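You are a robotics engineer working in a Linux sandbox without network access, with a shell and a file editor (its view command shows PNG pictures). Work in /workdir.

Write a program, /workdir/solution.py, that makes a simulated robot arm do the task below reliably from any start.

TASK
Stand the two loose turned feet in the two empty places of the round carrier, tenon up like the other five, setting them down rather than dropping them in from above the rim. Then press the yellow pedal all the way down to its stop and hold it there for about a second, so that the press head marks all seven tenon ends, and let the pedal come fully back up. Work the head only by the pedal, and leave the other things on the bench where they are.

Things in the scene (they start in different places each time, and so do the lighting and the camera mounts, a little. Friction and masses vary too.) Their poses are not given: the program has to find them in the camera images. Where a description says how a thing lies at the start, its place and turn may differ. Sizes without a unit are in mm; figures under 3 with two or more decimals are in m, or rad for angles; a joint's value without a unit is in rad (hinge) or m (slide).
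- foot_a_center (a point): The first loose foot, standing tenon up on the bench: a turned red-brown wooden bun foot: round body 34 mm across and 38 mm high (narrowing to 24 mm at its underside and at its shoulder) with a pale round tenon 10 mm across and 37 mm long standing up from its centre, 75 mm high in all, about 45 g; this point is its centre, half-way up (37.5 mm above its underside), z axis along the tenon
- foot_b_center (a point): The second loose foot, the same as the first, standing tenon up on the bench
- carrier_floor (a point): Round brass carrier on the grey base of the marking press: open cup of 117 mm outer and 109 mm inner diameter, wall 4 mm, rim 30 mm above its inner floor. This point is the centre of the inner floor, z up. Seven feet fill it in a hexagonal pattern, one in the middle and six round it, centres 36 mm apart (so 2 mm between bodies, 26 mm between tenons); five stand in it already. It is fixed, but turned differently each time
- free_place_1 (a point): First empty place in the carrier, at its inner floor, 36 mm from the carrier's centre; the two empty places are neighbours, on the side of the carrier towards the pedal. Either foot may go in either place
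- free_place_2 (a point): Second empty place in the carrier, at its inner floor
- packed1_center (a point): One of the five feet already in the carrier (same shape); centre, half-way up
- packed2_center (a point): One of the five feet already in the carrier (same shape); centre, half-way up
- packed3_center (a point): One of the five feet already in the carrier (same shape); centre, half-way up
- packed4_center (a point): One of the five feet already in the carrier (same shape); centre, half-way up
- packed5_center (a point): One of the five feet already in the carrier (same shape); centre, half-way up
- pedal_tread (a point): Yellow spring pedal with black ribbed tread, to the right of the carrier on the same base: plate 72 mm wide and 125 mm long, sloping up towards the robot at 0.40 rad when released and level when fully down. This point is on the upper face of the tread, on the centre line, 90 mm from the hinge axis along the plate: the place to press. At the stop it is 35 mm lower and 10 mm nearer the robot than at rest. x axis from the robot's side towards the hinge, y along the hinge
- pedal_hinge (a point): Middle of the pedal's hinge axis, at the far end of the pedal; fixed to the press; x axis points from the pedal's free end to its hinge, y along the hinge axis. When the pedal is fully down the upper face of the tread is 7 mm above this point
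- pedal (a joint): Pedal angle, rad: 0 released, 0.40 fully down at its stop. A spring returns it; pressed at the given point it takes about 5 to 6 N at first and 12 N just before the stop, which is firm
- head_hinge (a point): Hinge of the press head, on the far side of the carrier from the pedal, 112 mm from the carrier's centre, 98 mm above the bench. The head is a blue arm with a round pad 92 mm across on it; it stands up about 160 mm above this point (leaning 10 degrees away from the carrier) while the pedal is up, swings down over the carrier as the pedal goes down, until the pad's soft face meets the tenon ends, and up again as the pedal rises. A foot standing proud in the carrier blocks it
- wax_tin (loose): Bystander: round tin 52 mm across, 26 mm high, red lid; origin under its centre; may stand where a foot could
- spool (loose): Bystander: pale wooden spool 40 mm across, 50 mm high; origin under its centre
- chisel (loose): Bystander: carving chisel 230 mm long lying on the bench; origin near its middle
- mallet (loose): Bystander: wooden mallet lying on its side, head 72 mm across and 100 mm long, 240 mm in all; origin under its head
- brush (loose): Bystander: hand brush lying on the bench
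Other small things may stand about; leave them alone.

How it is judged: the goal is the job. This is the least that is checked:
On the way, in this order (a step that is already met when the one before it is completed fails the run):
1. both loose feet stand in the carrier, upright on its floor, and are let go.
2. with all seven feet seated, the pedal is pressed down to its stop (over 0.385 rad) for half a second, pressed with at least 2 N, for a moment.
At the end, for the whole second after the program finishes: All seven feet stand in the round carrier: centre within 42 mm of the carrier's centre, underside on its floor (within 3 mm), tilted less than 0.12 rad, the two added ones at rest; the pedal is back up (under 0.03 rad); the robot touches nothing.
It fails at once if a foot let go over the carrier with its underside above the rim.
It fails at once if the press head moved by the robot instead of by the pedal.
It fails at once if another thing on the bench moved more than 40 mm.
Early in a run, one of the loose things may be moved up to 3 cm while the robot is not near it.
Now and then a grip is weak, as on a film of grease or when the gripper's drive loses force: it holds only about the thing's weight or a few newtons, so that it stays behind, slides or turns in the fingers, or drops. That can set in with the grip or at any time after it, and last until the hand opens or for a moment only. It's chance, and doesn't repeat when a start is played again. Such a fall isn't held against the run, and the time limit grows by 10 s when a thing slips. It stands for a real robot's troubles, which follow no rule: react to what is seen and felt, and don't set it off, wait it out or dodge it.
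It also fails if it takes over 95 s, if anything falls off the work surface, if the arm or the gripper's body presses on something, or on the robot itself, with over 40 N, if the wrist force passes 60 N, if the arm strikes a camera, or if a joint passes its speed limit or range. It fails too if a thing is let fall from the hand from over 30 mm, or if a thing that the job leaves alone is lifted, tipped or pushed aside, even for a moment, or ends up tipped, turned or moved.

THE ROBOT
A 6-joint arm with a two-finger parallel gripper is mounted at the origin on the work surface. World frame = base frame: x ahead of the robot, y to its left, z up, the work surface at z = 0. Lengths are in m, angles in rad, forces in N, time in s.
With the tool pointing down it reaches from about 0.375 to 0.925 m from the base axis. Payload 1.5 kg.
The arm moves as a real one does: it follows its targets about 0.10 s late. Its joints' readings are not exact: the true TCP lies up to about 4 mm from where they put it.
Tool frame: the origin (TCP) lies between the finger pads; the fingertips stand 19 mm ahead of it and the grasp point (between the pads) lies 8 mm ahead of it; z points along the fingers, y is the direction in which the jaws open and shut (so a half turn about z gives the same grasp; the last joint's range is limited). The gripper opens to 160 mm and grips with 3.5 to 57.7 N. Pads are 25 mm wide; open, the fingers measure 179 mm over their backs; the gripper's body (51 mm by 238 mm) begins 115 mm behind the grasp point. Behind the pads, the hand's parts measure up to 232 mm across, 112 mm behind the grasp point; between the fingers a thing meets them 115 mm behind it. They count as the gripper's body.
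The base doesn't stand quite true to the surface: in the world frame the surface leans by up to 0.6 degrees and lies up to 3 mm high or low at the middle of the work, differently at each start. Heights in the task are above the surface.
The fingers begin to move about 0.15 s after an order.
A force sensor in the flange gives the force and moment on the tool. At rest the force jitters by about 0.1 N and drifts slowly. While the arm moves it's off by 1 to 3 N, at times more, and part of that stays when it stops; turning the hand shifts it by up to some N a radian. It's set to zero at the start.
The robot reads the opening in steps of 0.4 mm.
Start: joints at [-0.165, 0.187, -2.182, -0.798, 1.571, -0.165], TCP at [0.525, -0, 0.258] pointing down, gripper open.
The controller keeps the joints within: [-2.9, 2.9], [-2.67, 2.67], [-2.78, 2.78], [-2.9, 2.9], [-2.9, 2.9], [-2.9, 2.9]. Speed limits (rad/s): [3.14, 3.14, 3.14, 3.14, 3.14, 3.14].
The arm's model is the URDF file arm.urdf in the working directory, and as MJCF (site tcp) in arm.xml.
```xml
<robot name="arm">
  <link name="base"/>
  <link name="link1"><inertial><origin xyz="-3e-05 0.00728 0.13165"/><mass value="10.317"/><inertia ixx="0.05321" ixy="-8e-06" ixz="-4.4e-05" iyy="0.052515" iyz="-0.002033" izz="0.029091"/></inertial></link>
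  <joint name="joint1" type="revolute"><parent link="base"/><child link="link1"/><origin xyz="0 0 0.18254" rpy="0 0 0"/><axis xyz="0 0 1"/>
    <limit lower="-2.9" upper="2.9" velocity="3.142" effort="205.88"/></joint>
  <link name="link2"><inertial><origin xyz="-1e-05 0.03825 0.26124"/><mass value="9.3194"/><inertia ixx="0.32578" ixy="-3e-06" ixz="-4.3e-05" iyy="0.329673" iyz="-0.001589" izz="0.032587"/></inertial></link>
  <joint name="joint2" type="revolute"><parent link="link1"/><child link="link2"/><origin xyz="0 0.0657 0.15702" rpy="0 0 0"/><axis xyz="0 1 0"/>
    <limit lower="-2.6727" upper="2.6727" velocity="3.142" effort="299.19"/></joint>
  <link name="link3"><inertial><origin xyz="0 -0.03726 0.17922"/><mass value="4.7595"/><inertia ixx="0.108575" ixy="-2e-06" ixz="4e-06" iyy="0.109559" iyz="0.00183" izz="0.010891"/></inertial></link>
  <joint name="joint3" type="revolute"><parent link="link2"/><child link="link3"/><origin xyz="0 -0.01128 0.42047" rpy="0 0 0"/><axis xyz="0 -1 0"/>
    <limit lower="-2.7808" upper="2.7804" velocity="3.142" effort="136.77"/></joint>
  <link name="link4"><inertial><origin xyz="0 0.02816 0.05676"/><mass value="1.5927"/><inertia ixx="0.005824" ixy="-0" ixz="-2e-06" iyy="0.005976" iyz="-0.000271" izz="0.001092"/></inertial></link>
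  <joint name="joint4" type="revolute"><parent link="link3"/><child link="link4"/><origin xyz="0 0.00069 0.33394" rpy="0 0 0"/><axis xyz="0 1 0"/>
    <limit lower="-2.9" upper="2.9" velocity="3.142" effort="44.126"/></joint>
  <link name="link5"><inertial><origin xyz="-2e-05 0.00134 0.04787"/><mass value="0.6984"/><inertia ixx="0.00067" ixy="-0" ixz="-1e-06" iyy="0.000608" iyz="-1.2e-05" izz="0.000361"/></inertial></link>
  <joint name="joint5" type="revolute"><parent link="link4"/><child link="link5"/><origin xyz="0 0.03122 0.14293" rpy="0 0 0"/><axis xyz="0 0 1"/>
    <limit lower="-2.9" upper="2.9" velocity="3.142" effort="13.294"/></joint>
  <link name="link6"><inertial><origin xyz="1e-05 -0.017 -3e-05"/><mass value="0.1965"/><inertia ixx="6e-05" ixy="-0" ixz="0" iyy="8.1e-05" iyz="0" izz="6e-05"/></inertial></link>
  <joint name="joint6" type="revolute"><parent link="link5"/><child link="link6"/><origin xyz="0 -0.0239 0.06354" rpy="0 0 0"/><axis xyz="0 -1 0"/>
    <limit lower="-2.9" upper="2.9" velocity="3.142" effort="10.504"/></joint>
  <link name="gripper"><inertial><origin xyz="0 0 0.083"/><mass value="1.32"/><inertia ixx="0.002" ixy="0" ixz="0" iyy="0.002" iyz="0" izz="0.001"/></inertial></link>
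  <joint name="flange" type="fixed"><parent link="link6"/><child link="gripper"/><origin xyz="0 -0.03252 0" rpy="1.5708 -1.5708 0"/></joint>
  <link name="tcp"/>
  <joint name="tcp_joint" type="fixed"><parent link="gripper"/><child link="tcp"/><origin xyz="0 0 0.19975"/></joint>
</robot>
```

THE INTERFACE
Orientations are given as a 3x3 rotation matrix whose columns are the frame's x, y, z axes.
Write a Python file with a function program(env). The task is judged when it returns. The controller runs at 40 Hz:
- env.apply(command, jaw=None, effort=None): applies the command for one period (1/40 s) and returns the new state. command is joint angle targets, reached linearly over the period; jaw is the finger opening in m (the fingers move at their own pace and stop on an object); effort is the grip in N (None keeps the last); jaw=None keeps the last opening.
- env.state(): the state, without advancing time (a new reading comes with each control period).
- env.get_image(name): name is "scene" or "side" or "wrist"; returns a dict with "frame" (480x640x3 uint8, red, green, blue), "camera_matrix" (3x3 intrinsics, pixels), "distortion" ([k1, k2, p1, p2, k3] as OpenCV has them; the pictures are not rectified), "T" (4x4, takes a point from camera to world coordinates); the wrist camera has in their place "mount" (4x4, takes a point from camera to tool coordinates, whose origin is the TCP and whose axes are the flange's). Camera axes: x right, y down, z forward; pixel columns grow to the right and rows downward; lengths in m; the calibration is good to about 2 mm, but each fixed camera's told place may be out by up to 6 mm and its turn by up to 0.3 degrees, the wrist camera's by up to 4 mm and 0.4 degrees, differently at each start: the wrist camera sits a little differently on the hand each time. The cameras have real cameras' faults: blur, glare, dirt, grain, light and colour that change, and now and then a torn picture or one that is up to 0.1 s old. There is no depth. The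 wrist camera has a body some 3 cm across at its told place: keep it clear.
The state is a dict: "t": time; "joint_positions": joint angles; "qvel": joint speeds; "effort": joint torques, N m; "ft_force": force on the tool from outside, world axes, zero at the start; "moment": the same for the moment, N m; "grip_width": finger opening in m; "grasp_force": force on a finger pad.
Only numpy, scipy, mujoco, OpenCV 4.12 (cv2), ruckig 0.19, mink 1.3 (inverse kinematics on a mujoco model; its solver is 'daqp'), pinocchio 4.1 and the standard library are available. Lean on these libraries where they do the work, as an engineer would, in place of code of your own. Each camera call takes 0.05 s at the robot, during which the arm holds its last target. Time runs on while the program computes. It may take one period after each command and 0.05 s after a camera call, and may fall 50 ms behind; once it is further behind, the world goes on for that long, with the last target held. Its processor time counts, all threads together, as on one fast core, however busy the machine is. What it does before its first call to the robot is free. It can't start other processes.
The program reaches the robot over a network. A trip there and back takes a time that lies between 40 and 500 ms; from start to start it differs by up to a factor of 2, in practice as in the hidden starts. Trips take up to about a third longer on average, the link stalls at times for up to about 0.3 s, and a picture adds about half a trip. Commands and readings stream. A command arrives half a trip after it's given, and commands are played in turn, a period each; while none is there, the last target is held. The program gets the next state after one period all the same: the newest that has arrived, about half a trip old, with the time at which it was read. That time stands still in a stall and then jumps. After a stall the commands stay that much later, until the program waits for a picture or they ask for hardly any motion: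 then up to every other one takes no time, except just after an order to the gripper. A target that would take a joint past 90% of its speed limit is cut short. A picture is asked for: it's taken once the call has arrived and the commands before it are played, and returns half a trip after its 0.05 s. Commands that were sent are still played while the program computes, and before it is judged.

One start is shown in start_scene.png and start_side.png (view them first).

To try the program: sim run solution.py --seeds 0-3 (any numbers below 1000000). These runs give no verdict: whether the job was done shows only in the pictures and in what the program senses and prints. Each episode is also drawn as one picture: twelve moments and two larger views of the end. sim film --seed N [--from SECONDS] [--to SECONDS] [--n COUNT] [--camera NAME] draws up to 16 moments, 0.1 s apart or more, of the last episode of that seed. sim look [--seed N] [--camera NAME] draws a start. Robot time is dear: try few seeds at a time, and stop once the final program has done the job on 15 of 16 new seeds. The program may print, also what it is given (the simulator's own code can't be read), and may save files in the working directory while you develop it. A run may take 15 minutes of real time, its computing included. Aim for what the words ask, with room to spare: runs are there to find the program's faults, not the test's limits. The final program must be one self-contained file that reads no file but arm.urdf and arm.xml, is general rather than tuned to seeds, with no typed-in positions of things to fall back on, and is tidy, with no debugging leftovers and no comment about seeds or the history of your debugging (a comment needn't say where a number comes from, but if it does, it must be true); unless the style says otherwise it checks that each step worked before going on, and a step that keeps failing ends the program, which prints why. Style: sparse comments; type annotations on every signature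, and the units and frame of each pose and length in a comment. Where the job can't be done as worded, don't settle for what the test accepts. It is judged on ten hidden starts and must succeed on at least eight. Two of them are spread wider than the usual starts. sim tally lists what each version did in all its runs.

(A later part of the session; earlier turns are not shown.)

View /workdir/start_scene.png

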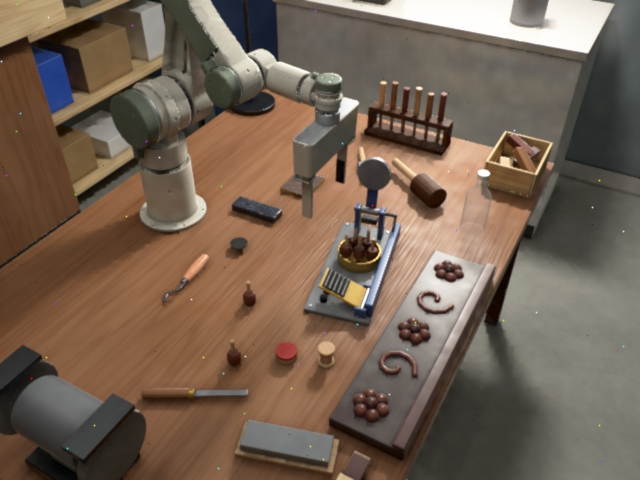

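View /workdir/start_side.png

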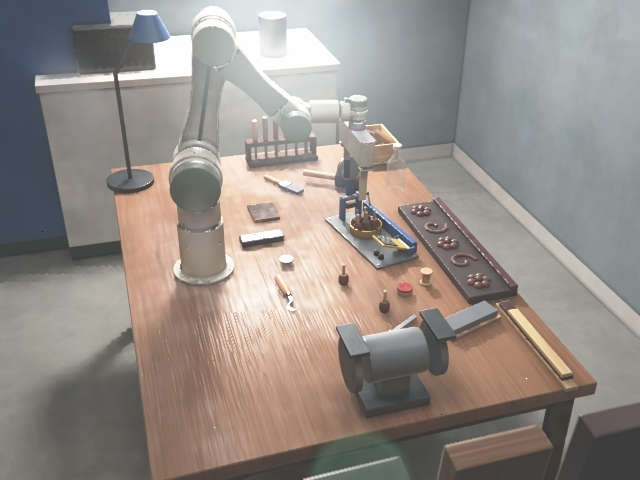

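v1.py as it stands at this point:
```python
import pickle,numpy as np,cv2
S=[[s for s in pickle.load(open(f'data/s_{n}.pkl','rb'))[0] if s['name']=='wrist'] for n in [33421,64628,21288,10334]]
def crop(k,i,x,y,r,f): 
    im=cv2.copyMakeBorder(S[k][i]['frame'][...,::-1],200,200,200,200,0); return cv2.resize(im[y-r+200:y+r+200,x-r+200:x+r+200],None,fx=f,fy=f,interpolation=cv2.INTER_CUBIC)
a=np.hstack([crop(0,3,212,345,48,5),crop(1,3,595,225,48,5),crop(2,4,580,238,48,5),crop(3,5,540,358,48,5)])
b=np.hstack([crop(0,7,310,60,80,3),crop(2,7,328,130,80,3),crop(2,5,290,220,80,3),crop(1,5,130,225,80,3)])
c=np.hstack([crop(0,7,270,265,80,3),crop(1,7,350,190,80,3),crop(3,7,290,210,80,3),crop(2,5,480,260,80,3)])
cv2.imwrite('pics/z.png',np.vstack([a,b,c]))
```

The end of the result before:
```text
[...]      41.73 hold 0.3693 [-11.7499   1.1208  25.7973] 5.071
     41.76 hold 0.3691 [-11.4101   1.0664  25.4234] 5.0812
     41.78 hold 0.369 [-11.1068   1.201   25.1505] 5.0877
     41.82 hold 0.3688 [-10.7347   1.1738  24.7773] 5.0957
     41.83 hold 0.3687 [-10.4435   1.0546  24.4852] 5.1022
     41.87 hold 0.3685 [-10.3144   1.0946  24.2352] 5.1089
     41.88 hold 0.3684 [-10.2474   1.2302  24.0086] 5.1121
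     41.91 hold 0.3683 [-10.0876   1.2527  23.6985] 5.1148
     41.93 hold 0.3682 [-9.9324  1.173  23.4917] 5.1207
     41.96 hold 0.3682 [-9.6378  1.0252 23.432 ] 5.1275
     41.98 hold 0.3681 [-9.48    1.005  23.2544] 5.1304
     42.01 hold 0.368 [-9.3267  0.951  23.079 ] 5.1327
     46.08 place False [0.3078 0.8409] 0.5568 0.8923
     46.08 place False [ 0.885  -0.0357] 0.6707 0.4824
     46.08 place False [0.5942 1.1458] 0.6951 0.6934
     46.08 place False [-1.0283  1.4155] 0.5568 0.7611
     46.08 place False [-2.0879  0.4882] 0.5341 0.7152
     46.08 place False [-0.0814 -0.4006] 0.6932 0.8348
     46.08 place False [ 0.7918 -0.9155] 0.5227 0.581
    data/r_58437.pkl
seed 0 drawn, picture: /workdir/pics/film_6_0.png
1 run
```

View /workdir/pics/film_6_0.png

```bash
cd /workdir; cat > mont.py <<'E'
import pickle,sys,numpy as np,cv2
sh,log=pickle.load(open(f'data/r_{sys.argv[1]}.pkl','rb'))
idx=[int(a) for a in sys.argv[2:]] or range(len(sh))
T=[]
for i in idx:
    im=sh[i]['frame'][:400,80:560,::-1].copy(); cv2.putText(im,f"{i} t={sh[i]['state']['t']:.1f}",(5,20),0,.6,(0,255,0),2); T.append(im)
T+=[T[0]*0]*(-len(T)%4); cv2.imwrite('pics/z.png',np.vstack([np.hstack(T[i:i+4]) for i in range(0,len(T),4)]))
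E
python3 mont.py 58437
```

View /workdir/pics/z.png

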